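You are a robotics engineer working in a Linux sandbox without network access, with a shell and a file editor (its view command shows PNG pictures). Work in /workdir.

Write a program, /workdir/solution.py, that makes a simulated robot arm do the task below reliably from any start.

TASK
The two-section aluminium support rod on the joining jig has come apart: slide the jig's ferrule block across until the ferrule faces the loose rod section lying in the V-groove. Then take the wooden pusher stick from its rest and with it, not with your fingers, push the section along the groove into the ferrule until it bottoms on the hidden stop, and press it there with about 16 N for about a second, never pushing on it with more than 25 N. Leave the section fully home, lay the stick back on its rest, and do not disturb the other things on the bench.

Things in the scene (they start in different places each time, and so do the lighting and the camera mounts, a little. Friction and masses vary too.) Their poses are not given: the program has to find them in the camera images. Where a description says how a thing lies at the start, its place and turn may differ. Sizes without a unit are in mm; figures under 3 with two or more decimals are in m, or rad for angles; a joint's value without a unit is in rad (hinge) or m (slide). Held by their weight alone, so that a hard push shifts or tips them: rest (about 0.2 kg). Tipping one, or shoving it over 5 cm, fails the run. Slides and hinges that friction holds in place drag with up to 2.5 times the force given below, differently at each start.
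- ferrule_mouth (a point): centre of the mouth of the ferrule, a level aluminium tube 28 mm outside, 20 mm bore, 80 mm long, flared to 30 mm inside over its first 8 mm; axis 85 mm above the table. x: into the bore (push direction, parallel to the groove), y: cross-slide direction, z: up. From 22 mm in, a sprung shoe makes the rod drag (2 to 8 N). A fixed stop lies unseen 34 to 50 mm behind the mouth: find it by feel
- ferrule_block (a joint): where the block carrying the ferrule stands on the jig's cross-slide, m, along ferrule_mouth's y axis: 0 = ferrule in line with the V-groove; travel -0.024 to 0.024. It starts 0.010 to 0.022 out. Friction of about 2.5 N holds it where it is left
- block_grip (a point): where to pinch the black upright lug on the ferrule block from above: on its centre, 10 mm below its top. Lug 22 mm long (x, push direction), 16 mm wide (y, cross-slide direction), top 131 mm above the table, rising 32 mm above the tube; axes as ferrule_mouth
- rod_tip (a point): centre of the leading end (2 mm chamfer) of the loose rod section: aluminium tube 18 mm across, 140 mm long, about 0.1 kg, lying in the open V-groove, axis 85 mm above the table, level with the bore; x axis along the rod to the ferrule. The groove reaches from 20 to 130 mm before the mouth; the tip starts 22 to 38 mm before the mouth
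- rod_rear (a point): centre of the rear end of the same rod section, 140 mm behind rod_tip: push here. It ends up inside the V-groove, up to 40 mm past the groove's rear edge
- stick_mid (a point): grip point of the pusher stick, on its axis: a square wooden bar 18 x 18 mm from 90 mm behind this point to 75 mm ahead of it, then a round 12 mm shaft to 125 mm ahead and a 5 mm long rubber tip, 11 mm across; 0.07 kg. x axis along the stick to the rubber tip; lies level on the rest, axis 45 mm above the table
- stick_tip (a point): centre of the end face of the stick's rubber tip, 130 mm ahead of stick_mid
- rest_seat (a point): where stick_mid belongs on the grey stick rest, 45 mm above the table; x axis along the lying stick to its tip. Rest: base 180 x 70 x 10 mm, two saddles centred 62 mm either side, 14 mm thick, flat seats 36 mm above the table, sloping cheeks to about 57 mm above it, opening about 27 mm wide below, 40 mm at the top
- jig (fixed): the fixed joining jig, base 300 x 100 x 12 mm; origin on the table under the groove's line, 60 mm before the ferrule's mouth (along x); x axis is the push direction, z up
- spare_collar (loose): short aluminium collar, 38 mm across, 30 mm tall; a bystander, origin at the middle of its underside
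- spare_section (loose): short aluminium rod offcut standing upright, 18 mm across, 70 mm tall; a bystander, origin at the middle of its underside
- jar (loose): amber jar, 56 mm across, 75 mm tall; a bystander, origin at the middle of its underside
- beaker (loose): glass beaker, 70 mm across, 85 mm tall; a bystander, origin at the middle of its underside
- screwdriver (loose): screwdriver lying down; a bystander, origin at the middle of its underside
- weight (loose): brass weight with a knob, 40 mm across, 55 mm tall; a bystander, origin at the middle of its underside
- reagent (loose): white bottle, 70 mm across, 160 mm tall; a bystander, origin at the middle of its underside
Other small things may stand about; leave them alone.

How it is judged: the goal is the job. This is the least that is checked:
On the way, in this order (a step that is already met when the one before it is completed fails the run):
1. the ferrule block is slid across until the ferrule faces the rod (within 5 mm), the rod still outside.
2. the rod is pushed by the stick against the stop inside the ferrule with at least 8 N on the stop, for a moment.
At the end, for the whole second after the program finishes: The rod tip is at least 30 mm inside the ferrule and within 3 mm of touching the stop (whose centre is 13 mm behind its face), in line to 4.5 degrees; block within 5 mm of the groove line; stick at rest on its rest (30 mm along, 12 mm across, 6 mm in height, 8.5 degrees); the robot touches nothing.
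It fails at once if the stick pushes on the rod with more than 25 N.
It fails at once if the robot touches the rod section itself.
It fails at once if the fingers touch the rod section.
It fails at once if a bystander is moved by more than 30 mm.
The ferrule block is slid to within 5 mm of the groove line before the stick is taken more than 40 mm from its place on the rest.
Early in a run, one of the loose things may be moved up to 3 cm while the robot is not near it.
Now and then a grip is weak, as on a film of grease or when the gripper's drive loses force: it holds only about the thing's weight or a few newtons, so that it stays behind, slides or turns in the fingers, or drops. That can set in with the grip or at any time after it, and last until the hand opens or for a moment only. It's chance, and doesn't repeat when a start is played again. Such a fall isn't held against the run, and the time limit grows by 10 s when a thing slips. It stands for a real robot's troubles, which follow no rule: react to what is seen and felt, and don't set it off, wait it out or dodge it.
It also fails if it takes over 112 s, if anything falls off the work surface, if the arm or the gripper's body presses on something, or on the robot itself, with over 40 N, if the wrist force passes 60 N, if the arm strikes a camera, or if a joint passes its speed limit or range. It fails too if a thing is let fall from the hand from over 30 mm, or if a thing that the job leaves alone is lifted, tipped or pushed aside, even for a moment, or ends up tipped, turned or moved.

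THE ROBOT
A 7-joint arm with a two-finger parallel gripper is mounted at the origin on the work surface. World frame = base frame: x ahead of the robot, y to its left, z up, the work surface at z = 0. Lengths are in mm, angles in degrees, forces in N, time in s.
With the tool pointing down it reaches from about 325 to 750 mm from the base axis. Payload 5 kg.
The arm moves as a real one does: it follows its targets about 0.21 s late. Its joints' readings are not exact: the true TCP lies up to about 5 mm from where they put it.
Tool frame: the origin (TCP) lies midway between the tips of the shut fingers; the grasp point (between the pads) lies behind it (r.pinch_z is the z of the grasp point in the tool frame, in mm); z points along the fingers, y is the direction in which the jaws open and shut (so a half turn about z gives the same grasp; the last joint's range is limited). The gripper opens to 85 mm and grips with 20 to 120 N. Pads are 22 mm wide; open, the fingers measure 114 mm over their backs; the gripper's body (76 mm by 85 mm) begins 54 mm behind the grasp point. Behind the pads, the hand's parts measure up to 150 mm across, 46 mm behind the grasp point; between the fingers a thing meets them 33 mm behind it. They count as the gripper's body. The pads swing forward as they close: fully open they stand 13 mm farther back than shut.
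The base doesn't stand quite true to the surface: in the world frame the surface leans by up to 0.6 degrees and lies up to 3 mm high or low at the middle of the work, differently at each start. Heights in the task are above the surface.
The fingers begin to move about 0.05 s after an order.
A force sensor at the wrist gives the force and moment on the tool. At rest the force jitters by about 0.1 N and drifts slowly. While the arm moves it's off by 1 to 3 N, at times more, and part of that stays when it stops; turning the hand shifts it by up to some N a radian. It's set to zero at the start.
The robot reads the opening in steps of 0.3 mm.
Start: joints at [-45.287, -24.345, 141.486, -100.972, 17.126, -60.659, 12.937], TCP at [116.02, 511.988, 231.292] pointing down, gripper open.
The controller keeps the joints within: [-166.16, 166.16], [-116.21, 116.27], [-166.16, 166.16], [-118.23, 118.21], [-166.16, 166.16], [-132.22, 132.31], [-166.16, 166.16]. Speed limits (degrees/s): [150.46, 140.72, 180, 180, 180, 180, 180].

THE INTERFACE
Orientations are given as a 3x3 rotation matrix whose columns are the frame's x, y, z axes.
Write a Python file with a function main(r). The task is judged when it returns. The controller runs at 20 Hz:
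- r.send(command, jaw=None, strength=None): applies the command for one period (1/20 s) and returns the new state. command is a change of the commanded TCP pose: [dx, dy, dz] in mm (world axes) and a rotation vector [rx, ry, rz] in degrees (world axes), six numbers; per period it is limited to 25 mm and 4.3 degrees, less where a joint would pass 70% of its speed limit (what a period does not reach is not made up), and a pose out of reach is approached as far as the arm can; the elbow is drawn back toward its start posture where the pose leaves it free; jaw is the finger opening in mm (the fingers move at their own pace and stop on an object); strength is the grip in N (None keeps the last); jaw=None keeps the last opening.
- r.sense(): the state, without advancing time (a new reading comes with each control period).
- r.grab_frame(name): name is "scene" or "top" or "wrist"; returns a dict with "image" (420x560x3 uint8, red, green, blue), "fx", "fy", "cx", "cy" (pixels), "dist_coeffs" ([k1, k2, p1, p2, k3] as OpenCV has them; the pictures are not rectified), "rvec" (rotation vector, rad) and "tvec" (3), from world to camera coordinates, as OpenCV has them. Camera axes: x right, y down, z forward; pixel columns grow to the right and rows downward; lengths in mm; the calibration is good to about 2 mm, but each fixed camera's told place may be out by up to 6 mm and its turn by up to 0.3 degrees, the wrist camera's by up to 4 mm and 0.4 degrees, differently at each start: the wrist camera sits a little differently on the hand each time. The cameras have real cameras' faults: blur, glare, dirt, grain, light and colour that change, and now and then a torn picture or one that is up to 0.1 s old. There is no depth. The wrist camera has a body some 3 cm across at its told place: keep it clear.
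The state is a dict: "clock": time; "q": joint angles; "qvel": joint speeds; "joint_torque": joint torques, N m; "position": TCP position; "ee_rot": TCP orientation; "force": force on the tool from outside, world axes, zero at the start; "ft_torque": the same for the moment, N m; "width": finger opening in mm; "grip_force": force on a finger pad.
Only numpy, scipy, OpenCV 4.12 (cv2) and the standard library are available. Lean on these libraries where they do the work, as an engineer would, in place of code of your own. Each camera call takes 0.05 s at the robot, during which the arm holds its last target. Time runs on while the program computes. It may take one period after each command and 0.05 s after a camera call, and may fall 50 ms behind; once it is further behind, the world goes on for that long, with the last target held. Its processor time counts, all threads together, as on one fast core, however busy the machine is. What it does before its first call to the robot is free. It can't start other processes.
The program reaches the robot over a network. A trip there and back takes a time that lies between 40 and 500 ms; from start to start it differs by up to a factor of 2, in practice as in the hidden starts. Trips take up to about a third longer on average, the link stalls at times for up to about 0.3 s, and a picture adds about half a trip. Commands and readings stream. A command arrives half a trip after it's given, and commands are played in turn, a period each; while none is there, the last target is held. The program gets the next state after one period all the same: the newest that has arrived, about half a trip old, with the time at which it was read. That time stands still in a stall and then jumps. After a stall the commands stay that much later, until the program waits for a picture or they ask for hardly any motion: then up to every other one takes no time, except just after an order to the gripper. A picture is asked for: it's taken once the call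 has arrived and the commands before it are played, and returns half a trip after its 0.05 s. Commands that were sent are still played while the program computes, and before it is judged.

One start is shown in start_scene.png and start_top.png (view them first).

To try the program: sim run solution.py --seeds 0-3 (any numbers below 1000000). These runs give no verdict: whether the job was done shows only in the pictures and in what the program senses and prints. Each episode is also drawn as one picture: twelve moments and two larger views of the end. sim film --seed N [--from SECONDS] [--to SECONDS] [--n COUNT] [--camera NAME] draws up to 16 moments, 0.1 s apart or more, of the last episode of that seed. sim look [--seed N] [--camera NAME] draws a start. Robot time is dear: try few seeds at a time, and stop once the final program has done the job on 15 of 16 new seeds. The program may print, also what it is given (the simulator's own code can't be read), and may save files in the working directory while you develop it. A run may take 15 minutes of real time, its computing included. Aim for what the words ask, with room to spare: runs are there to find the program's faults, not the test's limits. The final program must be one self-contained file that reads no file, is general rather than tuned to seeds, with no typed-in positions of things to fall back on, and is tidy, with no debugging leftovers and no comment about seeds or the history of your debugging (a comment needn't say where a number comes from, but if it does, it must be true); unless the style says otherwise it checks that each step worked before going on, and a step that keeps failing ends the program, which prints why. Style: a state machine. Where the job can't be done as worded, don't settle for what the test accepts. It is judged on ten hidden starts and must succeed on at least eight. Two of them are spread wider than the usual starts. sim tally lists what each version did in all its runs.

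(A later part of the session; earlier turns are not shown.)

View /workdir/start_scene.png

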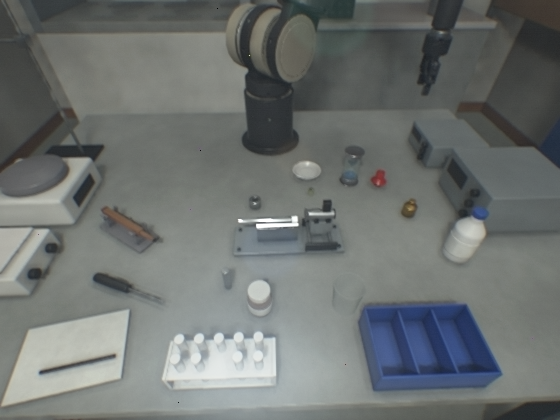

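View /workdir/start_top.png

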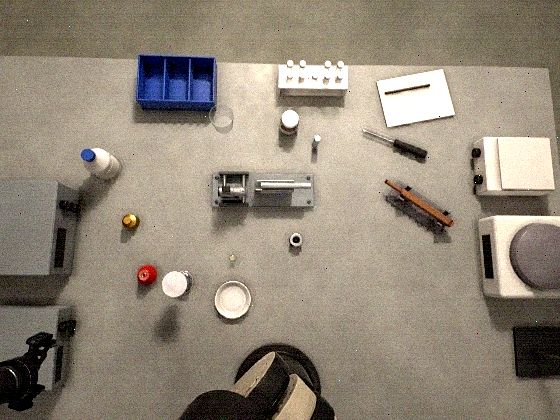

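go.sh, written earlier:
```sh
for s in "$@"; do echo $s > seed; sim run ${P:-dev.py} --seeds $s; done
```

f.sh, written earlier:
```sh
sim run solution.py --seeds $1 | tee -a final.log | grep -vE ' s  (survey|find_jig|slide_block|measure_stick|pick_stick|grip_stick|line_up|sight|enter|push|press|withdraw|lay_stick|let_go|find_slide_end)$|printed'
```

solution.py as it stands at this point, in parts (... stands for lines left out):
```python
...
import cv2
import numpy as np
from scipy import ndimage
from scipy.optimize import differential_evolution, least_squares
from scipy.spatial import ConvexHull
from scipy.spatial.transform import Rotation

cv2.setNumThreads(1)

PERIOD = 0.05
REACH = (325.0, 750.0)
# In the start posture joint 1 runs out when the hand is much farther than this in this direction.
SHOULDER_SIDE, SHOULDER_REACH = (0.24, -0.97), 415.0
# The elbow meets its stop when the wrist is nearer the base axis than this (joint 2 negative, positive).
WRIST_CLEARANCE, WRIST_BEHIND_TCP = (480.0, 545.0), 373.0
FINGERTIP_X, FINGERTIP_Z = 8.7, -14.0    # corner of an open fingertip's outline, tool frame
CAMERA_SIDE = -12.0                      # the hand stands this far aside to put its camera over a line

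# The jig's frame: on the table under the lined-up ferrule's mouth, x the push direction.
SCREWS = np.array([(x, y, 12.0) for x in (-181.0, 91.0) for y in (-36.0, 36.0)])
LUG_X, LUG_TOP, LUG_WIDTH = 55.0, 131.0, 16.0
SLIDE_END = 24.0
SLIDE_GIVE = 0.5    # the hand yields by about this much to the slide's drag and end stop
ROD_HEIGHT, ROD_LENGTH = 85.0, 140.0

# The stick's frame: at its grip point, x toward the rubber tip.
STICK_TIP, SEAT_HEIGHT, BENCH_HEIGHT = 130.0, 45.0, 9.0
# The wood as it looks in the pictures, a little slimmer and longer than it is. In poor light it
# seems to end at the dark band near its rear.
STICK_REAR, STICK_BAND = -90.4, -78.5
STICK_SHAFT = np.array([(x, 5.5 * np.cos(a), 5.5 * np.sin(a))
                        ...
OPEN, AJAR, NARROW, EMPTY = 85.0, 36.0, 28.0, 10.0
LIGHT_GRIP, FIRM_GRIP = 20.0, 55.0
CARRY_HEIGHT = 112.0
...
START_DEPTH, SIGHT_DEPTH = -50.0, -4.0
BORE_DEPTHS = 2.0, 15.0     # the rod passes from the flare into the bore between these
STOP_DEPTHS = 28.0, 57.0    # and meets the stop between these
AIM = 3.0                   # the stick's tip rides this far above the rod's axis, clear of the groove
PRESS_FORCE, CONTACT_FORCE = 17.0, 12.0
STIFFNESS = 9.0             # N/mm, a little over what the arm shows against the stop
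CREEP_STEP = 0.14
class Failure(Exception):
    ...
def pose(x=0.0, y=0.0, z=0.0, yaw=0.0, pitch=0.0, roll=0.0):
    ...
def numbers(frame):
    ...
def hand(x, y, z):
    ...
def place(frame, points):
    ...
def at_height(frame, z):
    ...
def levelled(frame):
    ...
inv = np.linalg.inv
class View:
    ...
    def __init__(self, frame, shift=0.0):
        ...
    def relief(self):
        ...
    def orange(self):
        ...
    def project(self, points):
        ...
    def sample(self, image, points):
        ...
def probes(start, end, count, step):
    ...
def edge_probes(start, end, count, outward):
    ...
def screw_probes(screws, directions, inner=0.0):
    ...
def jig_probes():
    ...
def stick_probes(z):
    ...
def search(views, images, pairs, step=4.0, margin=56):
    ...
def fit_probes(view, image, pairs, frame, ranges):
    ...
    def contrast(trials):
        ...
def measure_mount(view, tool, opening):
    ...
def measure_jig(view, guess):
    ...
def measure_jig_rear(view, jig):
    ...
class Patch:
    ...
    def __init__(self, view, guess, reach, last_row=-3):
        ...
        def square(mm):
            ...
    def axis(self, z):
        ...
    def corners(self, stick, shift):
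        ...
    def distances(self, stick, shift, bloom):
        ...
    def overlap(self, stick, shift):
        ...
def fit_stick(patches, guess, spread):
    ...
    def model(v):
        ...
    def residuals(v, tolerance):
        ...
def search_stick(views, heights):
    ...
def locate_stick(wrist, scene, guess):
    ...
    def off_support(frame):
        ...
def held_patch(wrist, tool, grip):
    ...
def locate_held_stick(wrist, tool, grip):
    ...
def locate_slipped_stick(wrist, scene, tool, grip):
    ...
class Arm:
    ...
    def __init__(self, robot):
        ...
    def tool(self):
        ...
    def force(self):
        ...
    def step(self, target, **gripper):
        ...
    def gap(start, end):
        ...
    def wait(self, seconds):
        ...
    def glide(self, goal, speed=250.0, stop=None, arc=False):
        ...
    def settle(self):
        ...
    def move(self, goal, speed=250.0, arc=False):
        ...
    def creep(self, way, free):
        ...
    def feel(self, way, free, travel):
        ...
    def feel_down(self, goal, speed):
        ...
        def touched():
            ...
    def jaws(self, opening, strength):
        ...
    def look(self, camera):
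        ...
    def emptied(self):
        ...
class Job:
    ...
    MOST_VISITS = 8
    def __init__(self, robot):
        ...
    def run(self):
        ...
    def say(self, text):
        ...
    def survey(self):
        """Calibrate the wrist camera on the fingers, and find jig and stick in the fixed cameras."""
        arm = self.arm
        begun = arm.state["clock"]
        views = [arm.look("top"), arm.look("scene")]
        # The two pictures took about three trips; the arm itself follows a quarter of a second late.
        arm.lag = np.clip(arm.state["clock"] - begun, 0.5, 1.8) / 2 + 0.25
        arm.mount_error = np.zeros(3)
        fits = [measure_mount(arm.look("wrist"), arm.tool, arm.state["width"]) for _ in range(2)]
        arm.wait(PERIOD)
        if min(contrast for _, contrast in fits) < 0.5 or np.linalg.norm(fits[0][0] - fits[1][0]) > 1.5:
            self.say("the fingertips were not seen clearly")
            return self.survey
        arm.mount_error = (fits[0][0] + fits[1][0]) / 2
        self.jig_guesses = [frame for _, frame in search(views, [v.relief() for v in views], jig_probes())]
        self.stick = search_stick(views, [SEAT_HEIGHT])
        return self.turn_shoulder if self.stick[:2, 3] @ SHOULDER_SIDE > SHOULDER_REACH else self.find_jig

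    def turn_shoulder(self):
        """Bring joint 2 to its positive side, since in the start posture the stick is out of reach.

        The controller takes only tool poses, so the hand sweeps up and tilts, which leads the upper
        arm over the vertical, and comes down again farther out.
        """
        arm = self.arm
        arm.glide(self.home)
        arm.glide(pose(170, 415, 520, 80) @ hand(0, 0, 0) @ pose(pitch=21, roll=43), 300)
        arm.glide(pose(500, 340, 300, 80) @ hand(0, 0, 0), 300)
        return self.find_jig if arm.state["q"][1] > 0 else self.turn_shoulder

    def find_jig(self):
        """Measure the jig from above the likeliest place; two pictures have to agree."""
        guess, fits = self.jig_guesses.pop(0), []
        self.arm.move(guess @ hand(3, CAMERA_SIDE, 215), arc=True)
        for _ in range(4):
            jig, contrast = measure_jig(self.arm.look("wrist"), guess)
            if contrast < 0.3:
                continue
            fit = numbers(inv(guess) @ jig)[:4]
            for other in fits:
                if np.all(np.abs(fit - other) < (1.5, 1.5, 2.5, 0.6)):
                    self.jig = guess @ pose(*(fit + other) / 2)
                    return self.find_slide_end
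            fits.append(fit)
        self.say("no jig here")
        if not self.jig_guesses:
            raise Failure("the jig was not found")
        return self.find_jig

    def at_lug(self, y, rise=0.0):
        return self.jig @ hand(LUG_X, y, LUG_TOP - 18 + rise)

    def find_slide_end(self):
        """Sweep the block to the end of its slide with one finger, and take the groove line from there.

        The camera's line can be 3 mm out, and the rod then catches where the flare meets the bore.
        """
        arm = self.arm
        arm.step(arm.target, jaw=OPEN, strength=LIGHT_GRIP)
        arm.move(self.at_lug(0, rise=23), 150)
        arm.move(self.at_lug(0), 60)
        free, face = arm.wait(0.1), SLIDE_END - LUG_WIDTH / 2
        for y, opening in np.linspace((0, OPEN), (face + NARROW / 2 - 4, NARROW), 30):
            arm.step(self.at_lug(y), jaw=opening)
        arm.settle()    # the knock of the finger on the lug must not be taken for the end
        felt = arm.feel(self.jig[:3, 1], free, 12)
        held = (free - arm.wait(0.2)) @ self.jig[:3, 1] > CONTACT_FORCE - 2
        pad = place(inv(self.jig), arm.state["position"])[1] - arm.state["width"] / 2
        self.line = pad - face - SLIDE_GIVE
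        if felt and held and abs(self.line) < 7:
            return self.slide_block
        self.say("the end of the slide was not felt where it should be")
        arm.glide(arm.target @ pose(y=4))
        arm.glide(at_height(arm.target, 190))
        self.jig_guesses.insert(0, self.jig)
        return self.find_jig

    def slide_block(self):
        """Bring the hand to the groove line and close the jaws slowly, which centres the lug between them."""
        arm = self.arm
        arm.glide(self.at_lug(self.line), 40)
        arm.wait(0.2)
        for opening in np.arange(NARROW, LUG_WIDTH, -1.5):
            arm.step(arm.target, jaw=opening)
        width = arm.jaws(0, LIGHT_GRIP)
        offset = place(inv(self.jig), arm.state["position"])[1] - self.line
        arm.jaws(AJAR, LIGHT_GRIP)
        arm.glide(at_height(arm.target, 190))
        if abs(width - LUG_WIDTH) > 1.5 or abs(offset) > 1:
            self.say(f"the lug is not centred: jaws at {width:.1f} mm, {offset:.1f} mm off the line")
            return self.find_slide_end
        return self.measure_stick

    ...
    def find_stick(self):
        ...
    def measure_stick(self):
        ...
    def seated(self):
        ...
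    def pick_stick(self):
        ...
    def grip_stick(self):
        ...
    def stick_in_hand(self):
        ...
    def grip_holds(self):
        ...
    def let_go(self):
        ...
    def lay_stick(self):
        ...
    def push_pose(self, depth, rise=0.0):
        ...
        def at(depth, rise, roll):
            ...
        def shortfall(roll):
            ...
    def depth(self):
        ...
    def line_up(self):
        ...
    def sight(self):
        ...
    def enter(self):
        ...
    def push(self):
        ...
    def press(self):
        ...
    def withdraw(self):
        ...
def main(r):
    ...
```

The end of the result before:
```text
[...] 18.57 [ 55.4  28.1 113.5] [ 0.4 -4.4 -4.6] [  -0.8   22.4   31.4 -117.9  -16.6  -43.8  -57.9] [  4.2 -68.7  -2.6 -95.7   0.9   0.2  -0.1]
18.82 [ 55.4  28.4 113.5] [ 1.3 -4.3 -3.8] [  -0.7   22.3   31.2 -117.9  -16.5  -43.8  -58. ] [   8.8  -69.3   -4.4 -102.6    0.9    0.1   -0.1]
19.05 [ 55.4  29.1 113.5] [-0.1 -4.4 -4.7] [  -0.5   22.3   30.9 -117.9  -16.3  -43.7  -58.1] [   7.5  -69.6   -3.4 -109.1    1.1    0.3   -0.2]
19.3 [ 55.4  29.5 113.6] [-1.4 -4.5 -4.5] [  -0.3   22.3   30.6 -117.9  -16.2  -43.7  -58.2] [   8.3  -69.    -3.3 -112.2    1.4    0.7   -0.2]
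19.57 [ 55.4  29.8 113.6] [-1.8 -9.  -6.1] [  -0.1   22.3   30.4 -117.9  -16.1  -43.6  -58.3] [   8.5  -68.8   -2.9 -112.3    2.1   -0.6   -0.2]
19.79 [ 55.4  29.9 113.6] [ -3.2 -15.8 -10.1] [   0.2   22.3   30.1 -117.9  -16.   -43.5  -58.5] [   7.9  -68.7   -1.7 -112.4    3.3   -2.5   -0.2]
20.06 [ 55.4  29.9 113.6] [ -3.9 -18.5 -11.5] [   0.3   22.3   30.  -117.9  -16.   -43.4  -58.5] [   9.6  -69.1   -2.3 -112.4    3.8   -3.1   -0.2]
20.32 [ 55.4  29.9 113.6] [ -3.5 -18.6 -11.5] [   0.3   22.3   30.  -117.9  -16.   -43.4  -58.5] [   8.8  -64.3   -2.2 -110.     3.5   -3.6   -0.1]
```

```bash
cd /workdir && ls *.py; cat ik3.py | head -80; echo ------; cat ik4.py | head -60; python3 - <<'E'
import os;os.chdir('/workdir')
import pickle,numpy as np,glob
from solution import *
np.set_printoptions(precision=1,suppress=True,linewidth=200)
for p in sorted(glob.glob('d/old_*.pkl')+glob.glob('d/run_*.pkl')):
    fr,st,cm,ex=pickle.load(open(p,'rb'))
    if not ex or ex.get('jig') is None: continue
    lug=place(ex['jig'],(55,0,0));se=ex.get('seat')
    def q4(c):
        a=[s for s in st if np.linalg.norm(np.array(s['position'])-c)<32]
        return (round(min(s['q'][3] for s in a),1),round(a[0]['q'][1]),round(min(s['joint_torque'][3] for s in a))) if a else None
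    print(p,'lug r',round(np.hypot(*lug[:2])),q4(lug+(0,0,113)),'stick',None if se is None else (numbers(se)[[0,1,3]],round(np.hypot(*se[:2,3])),q4(se[:3,3])),'mintq',round(min(s['joint_torque'][3] for s in st)))
E
```

```text
dev.py
devf.py
devg.py
devh.py
devs.py
devt.py
ex1.py
ex2.py
ex3.py
ex4.py
fk.py
held.py
ik.py
ik10.py
ik11.py
ik2.py
ik3.py
ik4.py
ik5.py
ik6.py
ik7.py
ik8.py
ik9.py
lib.py
mont.py
pb.py
pf.py
pl.py
pq.py
rec.py
sol_g.py
sol_v11.py
solution.py
t1.py
t2.py
t3.py
t4.py
t4g.py
t5.py
t6.py
t7.py
t8.py
t9.py
tri.py
tri2.py
vis.py
from ik import *
WN=np.array([0,1,1,1,1,1,0.])
def step(q,c,k=.015,lam=.02,n=6,pose=None):
    p,R,_,_=fk(q);pt=p+np.array(c[:3])/1e3;Rt=cv2.Rodrigues(np.radians(np.array(c[3:],float)))[0]@R;q1=q
    if pose is not None: pt,Rt=pose[:3,3]/1e3,pose[:3,:3]
    for i in range(n):
        p,R,J,_=fk(q);e=np.r_[pt-p,cv2.Rodrigues(Rt@R.T)[0].ravel()]
        if i and np.abs(e).max()<2e-5: break
        kk=(k if np.abs(e).max()>1e-4 else k/6)*(i==0)
        free=np.ones(7)
        for _ in range(3):
            Jf=J*free;Ji=Jf.T@np.linalg.inv(Jf@Jf.T+lam**2*np.eye(6))
            d=Ji@e+kk*free*((np.eye(7)-np.linalg.pinv(Jf)@Jf)@(WN*(Q0-q)))
            bad=(np.abs(q)>=LIM-1e-9)&(d*q>0)
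            if not bad.any(): break
            free[bad]=0
        q=np.clip(q+d,-LIM,LIM)
    d=np.abs((q-q1)/np.radians([5.27,4.9,6.3,6.3,6.3,6.3,6.3])).max()
    return q1+(q-q1)/max(d,1)
if __name__=='__main__':
    o,log=pickle.load(open('d/ex2.pkl','rb'));pp=[(o[0][2]['position']*0+log[0][0],log[0][1])]+[(l[0],l[1]) for l in log]
    ce=[(np.r_[b[0]-a[0],Ro.from_matrix(b[1]@a[1].T).as_rotvec(degrees=True)],) for a,b in zip(pp,pp[1:])]
    for name,st,cm,ts in [('r2',*pickle.load(open('d/run_2.pkl','rb'))[1:3],(5.8,15.5,21.6,23.3)),('r1',*pickle.load(open('d/run_1.pkl','rb'))[1:3],(37.6,48.3,74.5)),('ex2',[l[2] for l in log],ce,(3,6.3,8.5,13.2,15.8,19.7,22.1,27.2,29.4))]:
        t=np.array([s['clock'] for s in st]); idx=[np.searchsorted(t,x) for x in ts]
        res=[]
        for k in (.04,.05,.07):
            q=Q0;out=[]
            for i,c in enumerate(cm):
                q=step(q,c[0],k)
                if i in idx: out+=[np.degrees(q)[:3]]
            res.append(out)
        for j,i in enumerate(idx): print(name,st[i]['q'][:3],*[r[j] for r in res])
------
from ik3 import *
import solution as S
def glide(q,T0,T1,k,speed=250,log=None,hold=12):
    shift,spin=S.Arm.gap(T0,T1);L=np.linalg.norm(shift);sec=max(1.5*L/speed,1.5*np.linalg.norm(spin)/60,np.sqrt(L/150),.05)
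    for u in np.r_[np.linspace(0,1,int(sec/.05)+2)[1:],np.ones(hold)]:
        a=u*u*(3-2*u);T=np.eye(4);T[:3,:3]=Ro.from_rotvec(a*spin,degrees=True).as_matrix()@T0[:3,:3];T[:3,3]=T0[:3,3]+a*shift
        q=step(q,np.zeros(6),k,pose=T)
        if log is not None: log.append((np.linalg.norm(fk(q)[0]*1e3-T[:3,3]),*np.degrees(q)))
    return q
def H(x,y,z,yaw): return S.pose(x,y,z,yaw)@S.hand(0,0,0)
def polar(r,az,z,yaw): return H(r*np.cos(np.radians(az)),r*np.sin(np.radians(az)),z,yaw)
def run(path,k,q=Q0,T=H(116,512,231.3,77.2),show=True):
    for T1 in path:
        log=[];q=glide(q,T,T1,k,log=log);T=T1;log=np.array(log)
        if show: print(T[:3,3],np.degrees(q),'err',log[:,0].max().round(1),'vmax',(np.abs(np.diff(log[:,1:],axis=0)).max()*20).round(),len(log)/20)
    return q,T
if __name__=='__main__':
    q,T=run([H(500,200,240,85)],.05)
    for r in (330,380,430):
      for z in (280,350,420):
        for az in (-20,-35,-50):
            q2,T2=run([polar(r,az,z,60)],.05,q,T,False);q3,_=run([H(450,-380,190,47)],.05,q2,T2,False)
            print(r,z,az,np.degrees(q2),np.degrees(q3))
d/old_10.pkl lug r 661 (np.float64(-86.6), 50, 12) stick (array([ 510.1, -382.9,   51.5]), 638, (np.float64(-94.5), 52, 11)) mintq 6
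d/old_11.pkl lug r 545 (np.float64(-114.7), 36, 13) stick (array([ 406.9, -437.4,   29.4]), 597, (np.float64(-104.8), 48, 11)) mintq -114
d/old_5.pkl lug r 675 (np.float64(-70.3), -51, 16) stick (array([ 449.8, -275.2,   61.6]), 527, (np.float64(-106.7), -41, 8)) mintq 8
d/old_7.pkl lug r 570 (np.float64(-96.3), -38, 14) stick (array([ 457.4, -219.6,   37.6]), 507, (np.float64(-110.7), -40, 7)) mintq 7
d/old_8.pkl lug r 551 (np.float64(-101.1), -35, 15) stick (array([ 391.6, -265.4,   25.8]), 473, (np.float64(-116.9), -39, 5)) mintq 5
d/run_10.pkl lug r 659 (np.float64(-92.3), 50, 6) stick None mintq 6
d/run_11.pkl lug r 545 (np.float64(-117.6), 36, 12) stick (array([ 406.9, -437.3,   29.4]), 597, (np.float64(-104.8), 48, 11)) mintq 11
d/run_110.pkl lug r 633 (np.float64(-100.4), 47, 11) stick (array([ 490.8, -331.4,   45.7]), 592, (np.float64(-106.0), 48, 11)) mintq 10
d/run_115.pkl lug r 477 (np.float64(-117.9), 21, -112) stick None mintq -112
d/run_12.pkl lug r 720 (np.float64(-75.2), 57, 9) stick (array([ 557.8, -318.8,   28.3]), 643, (np.float64(-93.1), 52, 12)) mintq 9
d/run_13.pkl lug r 678 (np.float64(-88.6), 52, 11) stick (array([ 501.7, -314.5,   36.9]), 592, (np.float64(-105.9), 47, 11)) mintq 9
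d/run_14.pkl lug r 518 (np.float64(-117.9), 30, -34) stick (array([ 473.3, -356. ,   50.2]), 592, (np.float64(-105.8), 47, 12)) mintq -40
d/run_2.pkl lug r 587 (np.float64(-105.2), 41, 13) stick (array([ 420.7, -401.3,   47.3]), 581, (np.float64(-108.5), 47, 11)) mintq 10
d/run_3.pkl lug r 567 (np.float64(-97.4), -37, 14) stick (array([ 551.9, -256.3,   44. ]), 609, (np.float64(-88.4), -51, 11)) mintq 11
d/run_4.pkl lug r 697 (np.float64(-75.6), 54, 11) stick (array([ 499.6, -355.2,   53.1]), 613, (np.float64(-100.7), 49, 12)) mintq 10
d/run_5.pkl lug r 675 (np.float64(-76.6), -51, 16) stick (array([ 449.7, -275.4,   61.6]), 527, (np.float64(-106.7), -41, 9)) mintq 9
d/run_6.pkl lug r 603 (np.float64(-101.5), 43, 13) stick (array([ 374.4, -397.8,   61.7]), 546, (np.float64(-115.8), 41, 12)) mintq 12
d/run_7.pkl lug r 572 (np.float64(-101.9), -38, -2) stick None mintq -2
d/run_8.pkl lug r 551 (np.float64(-107.4), -35, 12) stick (array([ 391.6, -265.5,   25.8]), 473, (np.float64(-116.8), -39, 5)) mintq 5
d/run_9.pkl lug r 679 (np.float64(-81.4), 52, 12) stick (array([ 552.7, -444.9,   54.8]), 709, (np.float64(-73.4), 60, 11)) mintq 7
```

```bash
cd /workdir && cat > ik12.py <<'E'
from ik4 import *
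np.set_printoptions(precision=0,suppress=True,linewidth=200)
home=H(116,512,231.3,77.2)
A=S.pose(170,415,520,80)@S.hand(0,0,0)@S.pose(pitch=21,roll=43);B=S.pose(500,340,300,80)@S.hand(0,0,0)
for jx,jy,yaw in [(467,77,98),(430,40,100),(500,120,76),(610,307,80),(570,293,84),(480,300,105),(650,30,70),(450,200,65)]:
  J=S.pose(jx,jy,0,yaw)
  for k in (.04,.07):
    q,T=run([J@S.hand(3,-12,215),J@S.hand(55,0,113)],k,show=False);q4=np.degrees(q[3])
    q,T=run([J@S.hand(55,0,190)],k,q,T,False);out=[]
    for path in ([home,A,B],[A,B]):
        q2,T2=q,T;log=[]
        for T1 in path: q2=glide(q2,T2,T1,k,speed=300,log=log,hold=0);T2=T1
        log=np.array(log);out+=[np.degrees(q2)[:4],round(log[:,0].max(),1),(np.abs(np.diff(log[:,1:],axis=0)).max()*20).round(),len(log)/20]
    print(jx,jy,k,round(q4,1),*out)
E
python3 ik12.py
```

```text
467 77 0.04 -117.3 [-13.  35.  88. -85.] 3.8 126.0 6.2 [-99. -34. 142. -74.] 0.0 34.0 4.7
467 77 0.07 -117.1 [-13.  35.  88. -85.] 7.4 121.0 6.2 [-99. -34. 144. -74.] 0.0 34.0 4.7
430 40 0.04 -118.2 [-98. -35. 140. -74.] 41.8 57.0 6.2 [-99. -34. 144. -74.] 17.4 33.0 4.7
430 40 0.07 -118.2 [-13.  35.  88. -85.] 41.8 90.0 6.2 [-100.  -34.  144.  -74.] 17.4 33.0 4.7
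500 120 0.04 -102.9 [-13.  35.  89. -85.] 0.0 75.0 6.25 [-99. -34. 143. -74.] 0.0 28.0 4.75
500 120 0.07 -103.0 [-13.  35.  88. -85.] 0.0 63.0 6.25 [-100.  -34.  144.  -74.] 0.0 28.0 4.75
610 307 0.04 -56.8 [-13.  35.  89. -85.] 0.0 58.0 6.25 [-100.  -33.  145.  -74.] 0.0 24.0 4.9
610 307 0.07 -56.8 [-13.  35.  88. -85.] 0.0 57.0 6.25 [-100.  -34.  144.  -74.] 0.0 24.0 4.9
570 293 0.04 -70.8 [-13.  35.  89. -85.] 0.0 62.0 6.05 [-100.  -34.  144.  -74.] 0.0 24.0 4.7
570 293 0.07 -70.8 [-13.  35.  88. -85.] 0.0 59.0 6.05 [-100.  -34.  144.  -74.] 0.0 24.0 4.7
480 300 0.04 -93.4 [-13.  35.  89. -85.] 0.1 98.0 5.55 [-99. -34. 143. -74.] 0.0 31.0 4.3
480 300 0.07 -93.4 [-13.  35.  88. -85.] 0.0 73.0 5.55 [-100.  -34.  144.  -74.] 0.0 31.0 4.3
650 30 0.04 -70.4 [-13.  35.  89. -85.] 0.0 58.0 7.15 [-100.  -34.  144.  -74.] 0.0 24.0 5.5
650 30 0.07 -70.4 [-13.  35.  88. -85.] 0.0 58.0 7.15 [-100.  -34.  144.  -74.] 0.0 24.0 5.5
450 200 0.04 -104.5 [-13.  35.  89. -85.] 0.0 58.0 5.85 [-99. -34. 143. -74.] 0.0 28.0 4.45
450 200 0.07 -104.5 [-13.  35.  88. -85.] 0.0 57.0 5.85 [-100.  -34.  144.  -74.] 0.0 28.0 4.45
```

```bash
cd /workdir && python3 - <<'E'
s=open('solution.py').read()
def rep(a,b):
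    global s
    assert s.count(a)==1,(s.count(a),a)
    s=s.replace(a,b)
def between(a,b,new):
    global s
    i=s.index(a);j=s.index(b,i);s=s[:i]+new+s[j:]
rep('''        return self.turn_shoulder if self.stick[:2, 3] @ SHOULDER_SIDE > SHOULDER_REACH else self.find_jig
''','''        # Turning the shoulder now saves time, but a near jig needs the start posture's elbow room.
        roomy = np.hypot(*place(self.jig_guesses[0], (LUG_X, 0, 0))[:2]) > WRIST_CLEARANCE[1] + 15
        return self.turn_shoulder if roomy and self.stick_out_of_reach() else self.find_jig

    def stick_out_of_reach(self):
        return self.arm.state["q"][1] < 0 and self.stick[:2, 3] @ SHOULDER_SIDE > SHOULDER_REACH
''')
rep('''        arm.glide(self.home)
''','''        arm.glide(at_height(arm.target, self.home[2, 3]))
        arm.glide(self.home, 300, arc=True)
''')
rep('''        return self.find_jig if arm.state["q"][1] > 0 else self.turn_shoulder
''','''        if self.stick_out_of_reach():
            arm.settle()
            return self.turn_shoulder
        return self.find_jig if self.line is None else self.measure_stick
''')
between('    def find_slide_end','    def slide_block','''    def find_slide_end(self):
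        """Sweep the block to an end of its slide with one finger, and take the groove line from there.

        The camera's line can be 3 mm out, and the rod then catches where the flare meets the bore.
        The end is the one farther from the limits of the arm's reach.
        """
        arm = self.arm
        lug = self.at_lug(0)[:2, 3]
        side = np.copysign(1, (lug @ self.jig[:2, 1]) * (EASY_REACH - np.hypot(*lug)))
        way, face = side * self.jig[:3, 1], SLIDE_END - LUG_WIDTH / 2
        arm.step(arm.target, jaw=OPEN, strength=LIGHT_GRIP)
        arm.move(self.at_lug(0, rise=23), 150)
        arm.move(self.at_lug(0), 60)
        free = arm.wait(0.1)
        for y, opening in np.linspace((0, OPEN), (face + NARROW / 2 - 4, NARROW), 32):
            arm.step(self.at_lug(side * y), jaw=opening)
        arm.settle()    # the knock of the finger on the lug must not be taken for the end
        felt = arm.feel(way, free, 12) and (free - arm.wait(0.2)) @ way > CONTACT_FORCE - 2
        back_to_line = arm.state["width"] / 2 + face + SLIDE_GIVE
        line = place(inv(self.jig), arm.state["position"])[1] - side * back_to_line
        if felt and abs(line) < 7:
            self.line = line
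            return self.slide_block
        self.say("the end of the slide was not felt where it should be")
        arm.glide(pose(*-4 * way) @ arm.target)
        arm.glide(at_height(arm.target, 190))
        self.jig_guesses.insert(0, self.jig)
        return self.find_jig

''')
rep('''            return self.find_slide_end
        return self.measure_stick
''','''            return self.find_slide_end
        return self.turn_shoulder if self.stick_out_of_reach() else self.measure_stick
''')
rep('REACH = (325.0, 750.0)\n','REACH, EASY_REACH = (325.0, 750.0), 620.0\n')
open('solution.py','w').write(s)
E
bash go.sh 115 8;  python3 - <<'E'
import pickle,numpy as np
for k in (115,8):
    fr,st,cm,ex=pickle.load(open(f'/workdir/d/run_{k}.pkl','rb'))
    print([(round(s['clock'],1),round(float(np.linalg.norm(s['force'])))) for s in st if np.linalg.norm(s['force'])>19][::2])
    print([(round(s['clock'],1),round(s['joint_torque'][3])) for s in st if s['joint_torque'][3]<0][::10])
E
```

```text
seed 115: ran (73.11 s, 1.51 s of it while the program computed)
  peaks (forces smoothed over 0.04 s; joint_speed as a share of its limit): {'wrist_N': 18.41, 'joint_speed': 0.53}
  printed:
       0.0 s  survey
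       1.7 s  find_jig
       7.5 s  find_slide_end
      16.0 s  slide_block
    line 0.23 jig [467.54  76.81   1.76  98.68] w 28.028000000000002
      19.9 s  turn_shoulder
      26.6 s  measure_stick
      33.9 s  pick_stick
      37.8 s  grip_stick
      40.7 s  line_up
       slip [-0.05  1.23] -2.1
      44.7 s  sight
      47.8 s  enter
      53.5 s  push
       slip [-1.08  3.5 ] -2.6
      59.7 s  press
      60.8 s  pressed with 16.9 N, 38 mm in
      60.8 s  withdraw
      62.0 s  lay_stick
       slip [ 0.13 -0.84] -0.6
      67.6 s  let_go
      68.6 s  measure_stick
      71.5 s  done: the rod is home and the stick is on its rest
    mount [-2.29  0.16 -4.74] lag 0.6166499999999999 q4 -117.00317011012632
seed 115 drawn, picture: /workdir/pics/film_66_115.png
1 run
seed 8: ran (65.93 s, 1.93 s of it while the program computed)
  peaks (forces smoothed over 0.04 s; joint_speed as a share of its limit): {'wrist_N': 18.16, 'joint_speed': 0.22}
  printed:
       0.0 s  survey
       1.7 s  find_jig
       7.6 s  find_slide_end
      16.0 s  slide_block
    line 3.08 jig [502.77 185.34   2.71  97.73] w 28.028000000000002
      19.9 s  measure_stick
      24.2 s  pick_stick
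      28.1 s  grip_stick
      31.2 s  line_up
       slip [-0.94 -5.03] 5.8
      35.4 s  sight
      38.5 s  enter
      44.6 s  push
       slip [-1.89 -4.14] 7.0
       slip [-0.57 -2.96] 2.6
      52.3 s  press
      53.2 s  pressed with 15.9 N, 39 mm in
      53.2 s  withdraw
      54.3 s  lay_stick
       slip [-0.64 -0.04] -2.6
      59.9 s  let_go
      60.9 s  measure_stick
      64.2 s  done: the rod is home and the stick is on its rest
    mount [0.45 1.32 0.09] lag 0.6333500000000001 q4 -116.85612924070783
seed 8 drawn, picture: /workdir/pics/film_67_8.png
1 run
[(18.1, 20)]
[]
[(18.3, 20)]
[]
```

```bash
cd /workdir && mv final.log final_b.log && bash f.sh 120-124 | grep -v drawn
```

```text
seed 120: ran (104.46 s, 0.96 s of it while the program computed)
  peaks (forces smoothed over 0.04 s; joint_speed as a share of its limit): {'wrist_N': 17.87, 'joint_speed': 0.23}
      19.9 s  the lug is not centred: jaws at 15.4 mm, -1.2 mm off the line
      31.8 s  the lug is not centred: jaws at 15.4 mm, -1.1 mm off the line
      43.7 s  the lug is not centred: jaws at 15.4 mm, -1.1 mm off the line
      55.6 s  the lug is not centred: jaws at 15.4 mm, -1.1 mm off the line
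      67.5 s  the lug is not centred: jaws at 15.4 mm, -1.1 mm off the line
      79.3 s  the lug is not centred: jaws at 15.4 mm, -1.1 mm off the line
      91.0 s  the lug is not centred: jaws at 15.4 mm, -1.1 mm off the line
     102.9 s  the lug is not centred: jaws at 15.4 mm, -1.1 mm off the line
     102.9 s  stopped: step 'find_slide_end' keeps failing
seed 121: ran (70.43 s, 1.61 s of it while the program computed)
  peaks (forces smoothed over 0.04 s; joint_speed as a share of its limit): {'wrist_N': 17.27, 'joint_speed': 0.22}
      58.3 s  pressed with 16.4 N, 48 mm in
      68.8 s  done: the rod is home and the stick is on its rest
seed 122: ran (65.53 s, 1.96 s of it while the program computed)
  peaks (forces smoothed over 0.04 s; joint_speed as a share of its limit): {'wrist_N': 16.43, 'joint_speed': 0.23}
      54.0 s  pressed with 16.0 N, 45 mm in
      63.8 s  done: the rod is home and the stick is on its rest
seed 123: ran (70.56 s, 1.57 s of it while the program computed)
  peaks (forces smoothed over 0.04 s; joint_speed as a share of its limit): {'wrist_N': 20.76, 'joint_speed': 0.38}
       1.7 s  turn_shoulder
      57.8 s  pressed with 17.1 N, 48 mm in
      68.9 s  done: the rod is home and the stick is on its rest
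seed 124: ran (72.05 s, 1.32 s of it while the program computed)
  peaks (forces smoothed over 0.04 s; joint_speed as a share of its limit): {'wrist_N': 17.71, 'joint_speed': 0.59}
      18.1 s  turn_shoulder
      60.0 s  pressed with 17.7 N, 48 mm in
      70.5 s  done: the rod is home and the stick is on its rest
5 run
```

```bash
cd /workdir && python3 - <<'E'
s=open('solution.py').read()
def rep(a,b):
    global s
    assert s.count(a)==1,(s.count(a),a)
    s=s.replace(a,b)
rep("SLIDE_END = 24.0\nSLIDE_GIVE = 0.5    # the hand yields by about this much to the slide's drag and end stop\n","SLIDE_END = 24.0\n")
rep('''        back_to_line = arm.state["width"] / 2 + face + SLIDE_GIVE
        line = place(inv(self.jig), arm.state["position"])[1] - side * back_to_line
''','''        line = self.hand_y() - side * (arm.state["width"] / 2 + face)
''')
rep('''    def find_slide_end''','''    def hand_y(self):
        return place(inv(self.jig), self.arm.state["position"])[1]

    def find_slide_end''')
rep('''        offset = place(inv(self.jig), arm.state["position"])[1] - self.line
''','''        arm.glide(self.at_lug(2 * self.line - self.hand_y()))    # make up what the arm yields to the drag
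        arm.wait(arm.lag + 0.1)
        offset = self.hand_y() - self.line
''')
rep('abs(offset) > 1:','abs(offset) > 1.3:')
open('solution.py','w').write(s)
E
bash go.sh 120; python3 - <<'E'
import os;os.chdir('/workdir')
import pickle,numpy as np
from solution import *
np.set_printoptions(precision=2,suppress=True,linewidth=200)
fr,st,cm,ex=pickle.load(open('d/run_120.pkl','rb'))
J=inv(ex['jig'])
for s in st[::3]:
    if 13<s['clock']<21: print(round(s['clock'],2),place(J,s['position']),J[:3,:3]@s['force'],round(s['width'],1),round(s['q'][3],1))
E
```

```text
seed 120: stopped at 87.19 s: the force at the wrist passed 60 N (87.19 s, 1.49 s of it while the program computed)
  peaks (forces smoothed over 0.04 s; joint_speed as a share of its limit): {'wrist_N': 73.23, 'joint_speed': 0.4}
  printed:
       0.0 s  survey
       1.6 s  find_jig
       7.5 s  find_slide_end
      16.0 s  slide_block
    line 1.98 jig [540.84 169.1   -2.15  93.78] w 28.028000000000002
      20.6 s  measure_stick
      24.8 s  pick_stick
      30.0 s  grip_stick
      32.9 s  line_up
       slip [-0.69 -2.13] -0.4
      38.2 s  sight
      41.5 s  enter
      47.0 s  push
       slip [-0.54 -0.71] 0.7
       slip [-0.82 -1.2 ] -0.1
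      56.4 s  press
      58.0 s  pressed with 16.7 N, 45 mm in
      58.0 s  withdraw
      59.2 s  lay_stick
       slip [-0.53 -0.1 ] -2.8
      65.3 s  let_go
      66.3 s  measure_stick
      70.4 s  pick_stick
      80.5 s  grip_stick
       slip [ 1.94 -6.28] -0.1
      83.4 s  lay_stick
       slip [-0.58  0.09] -2.7
    mount [-1.18  2.04 -1.24] lag 0.5708500000000001 q4 -117.93489476248476
seed 120 drawn, picture: /workdir/pics/film_73_120.png
1 run
13.13 [ 57.59 -17.19 112.78] [-0.1   6.46  6.51] 35.5 -89.3
13.28 [ 57.66 -18.98 113.02] [-0.88  7.45  6.91] 30.0 -88.9
13.41 [ 57.67 -21.14 113.02] [0.76 6.87 6.33] 28.0 -88.5
13.58 [ 57.56 -22.25 112.64] [0.76 6.5  6.28] 28.0 -88.2
13.74 [ 57.59 -22.33 112.69] [-0.36  6.1   1.63] 28.0 -88.2
13.88 [ 57.58 -22.33 112.7 ] [-0.55  6.23  0.65] 28.0 -88.1
14.03 [ 57.59 -22.35 112.71] [-0.66  6.31  0.35] 28.0 -88.1
14.19 [ 57.59 -22.48 112.71] [-1.05  6.39 -0.51] 28.0 -88.1
14.32 [ 57.58 -22.82 112.71] [-0.62  6.58  0.29] 28.0 -88.0
14.46 [ 57.59 -23.21 112.7 ] [-0.43  6.3   0.91] 28.0 -87.9
14.64 [ 57.59 -23.5  112.7 ] [-0.45  6.27  1.14] 28.0 -87.9
14.76 [ 57.6  -23.58 112.71] [-0.9   6.36 -0.4 ] 28.0 -87.8
14.93 [ 57.58 -23.97 112.7 ] [-0.68  6.62  0.12] 28.0 -87.8
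15.07 [ 57.6 -24.4 112.7] [-0.72  6.35  0.88] 28.0 -87.7
15.23 [ 57.58 -24.67 112.69] [-0.39  6.34  1.41] 28.0 -87.6
15.38 [ 57.61 -24.79 112.71] [-0.83  6.37 -0.23] 28.0 -87.6
15.53 [ 57.58 -25.14 112.69] [-0.66  6.37  0.32] 28.0 -87.5
15.67 [ 57.59 -25.21 112.67] [-0.07 10.22  4.4 ] 28.0 -87.4
15.83 [ 57.58 -25.23 112.65] [ 0.19 12.47  6.35] 28.0 -87.4
15.98 [ 57.58 -25.24 112.65] [ 0.17 13.72  6.66] 28.0 -87.3
16.13 [ 57.58 -25.25 112.63] [ 0.13 14.67  7.95] 28.0 -87.3
16.29 [ 57.57 -25.25 112.64] [-0.07 14.53  7.81] 28.0 -87.3
16.43 [ 57.57 -25.24 112.63] [-0.31 14.47  7.94] 28.0 -87.3
16.58 [ 57.33 -24.99 112.33] [ 0.18 -0.32  0.02] 28.0 -87.5
16.73 [ 56.63 -21.76 112.1 ] [ 0.36 -0.28  0.29] 28.0 -88.4
16.88 [ 57.39 -17.44 112.99] [-0.14 -0.31 -0.27] 28.0 -89.4
17.03 [ 57.94 -12.01 113.58] [-4.19 -8.21 -7.06] 28.0 -90.8
17.18 [ 57.87  -6.77 113.56] [ 0.3  -7.37 -4.39] 28.0 -92.0
17.34 [ 57.86  -1.42 113.6 ] [-0.91 -6.37 -7.61] 28.0 -93.2
17.49 [ 57.9    2.13 113.72] [-1.92 -6.01 -6.76] 28.0 -94.0
17.61 [ 57.91   3.46 113.79] [-2.08 -6.37 -6.13] 28.0 -94.3
17.78 [ 57.92   3.7  113.78] [-0.75 -7.02  5.05] 26.6 -94.4
17.93 [ 57.93   3.5  113.92] [-0.21 -6.61  5.75] 22.3 -94.4
18.07 [ 57.92   3.51 113.94] [ 0.12 -4.34  4.33] 17.7 -94.4
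18.23 [ 57.94   3.55 114.02] [-1.01 -2.52 11.04] 15.4 -94.4
18.38 [ 57.93   3.55 114.03] [-1.39 -2.98  9.27] 15.4 -94.4
18.53 [ 57.94   3.54 114.05] [-1.07 -3.19  7.97] 15.4 -94.4
18.66 [ 57.94   3.53 114.05] [-1.   -3.51  6.72] 15.4 -94.4
18.83 [ 57.94   3.56 114.05] [-1.16 -4.9   4.34] 15.4 -94.4
18.98 [ 57.92   3.69 114.02] [ 1.34 -6.32 10.85] 15.4 -94.4
19.14 [ 57.93   4.3  114.03] [-0.16 -6.52  9.26] 15.4 -94.5
19.29 [ 57.93   4.74 114.03] [-0.62 -6.5   8.39] 15.4 -94.6
19.43 [ 57.92   4.75 114.04] [-0.32 -6.24  9.46] 15.4 -94.6
19.58 [ 57.93   4.76 114.03] [-0.22 -6.39  9.2 ] 15.4 -94.6
19.72 [ 57.86   5.3  113.79] [-0.03  0.12 -0.14] 24.0 -94.7
19.88 [ 57.76   5.59 113.64] [-0.01 -0.12 -0.12] 36.0 -94.7
20.02 [ 57.61   5.86 113.38] [-0.16  0.09 -0.2 ] 36.0 -94.7
20.18 [ 57.47   6.06 113.12] [ 0.04 -0.25 -0.11] 36.0 -94.7
20.33 [ 56.77   7.62 114.38] [-0.51 -0.14 -0.6 ] 36.0 -94.7
20.48 [ 56.2    7.   125.45] [-0.2   0.41 -0.3 ] 36.0 -94.2
20.62 [ 57.72   5.98 145.78] [-0.5   0.24  0.48] 36.0 -93.5
20.77 [ 59.16   5.43 170.1 ] [-0.01 -0.06 -0.43] 36.0 -92.4
20.94 [ 59.33   5.28 187.24] [-0.07 -0.23  0.7 ] 40.6 -91.5
```

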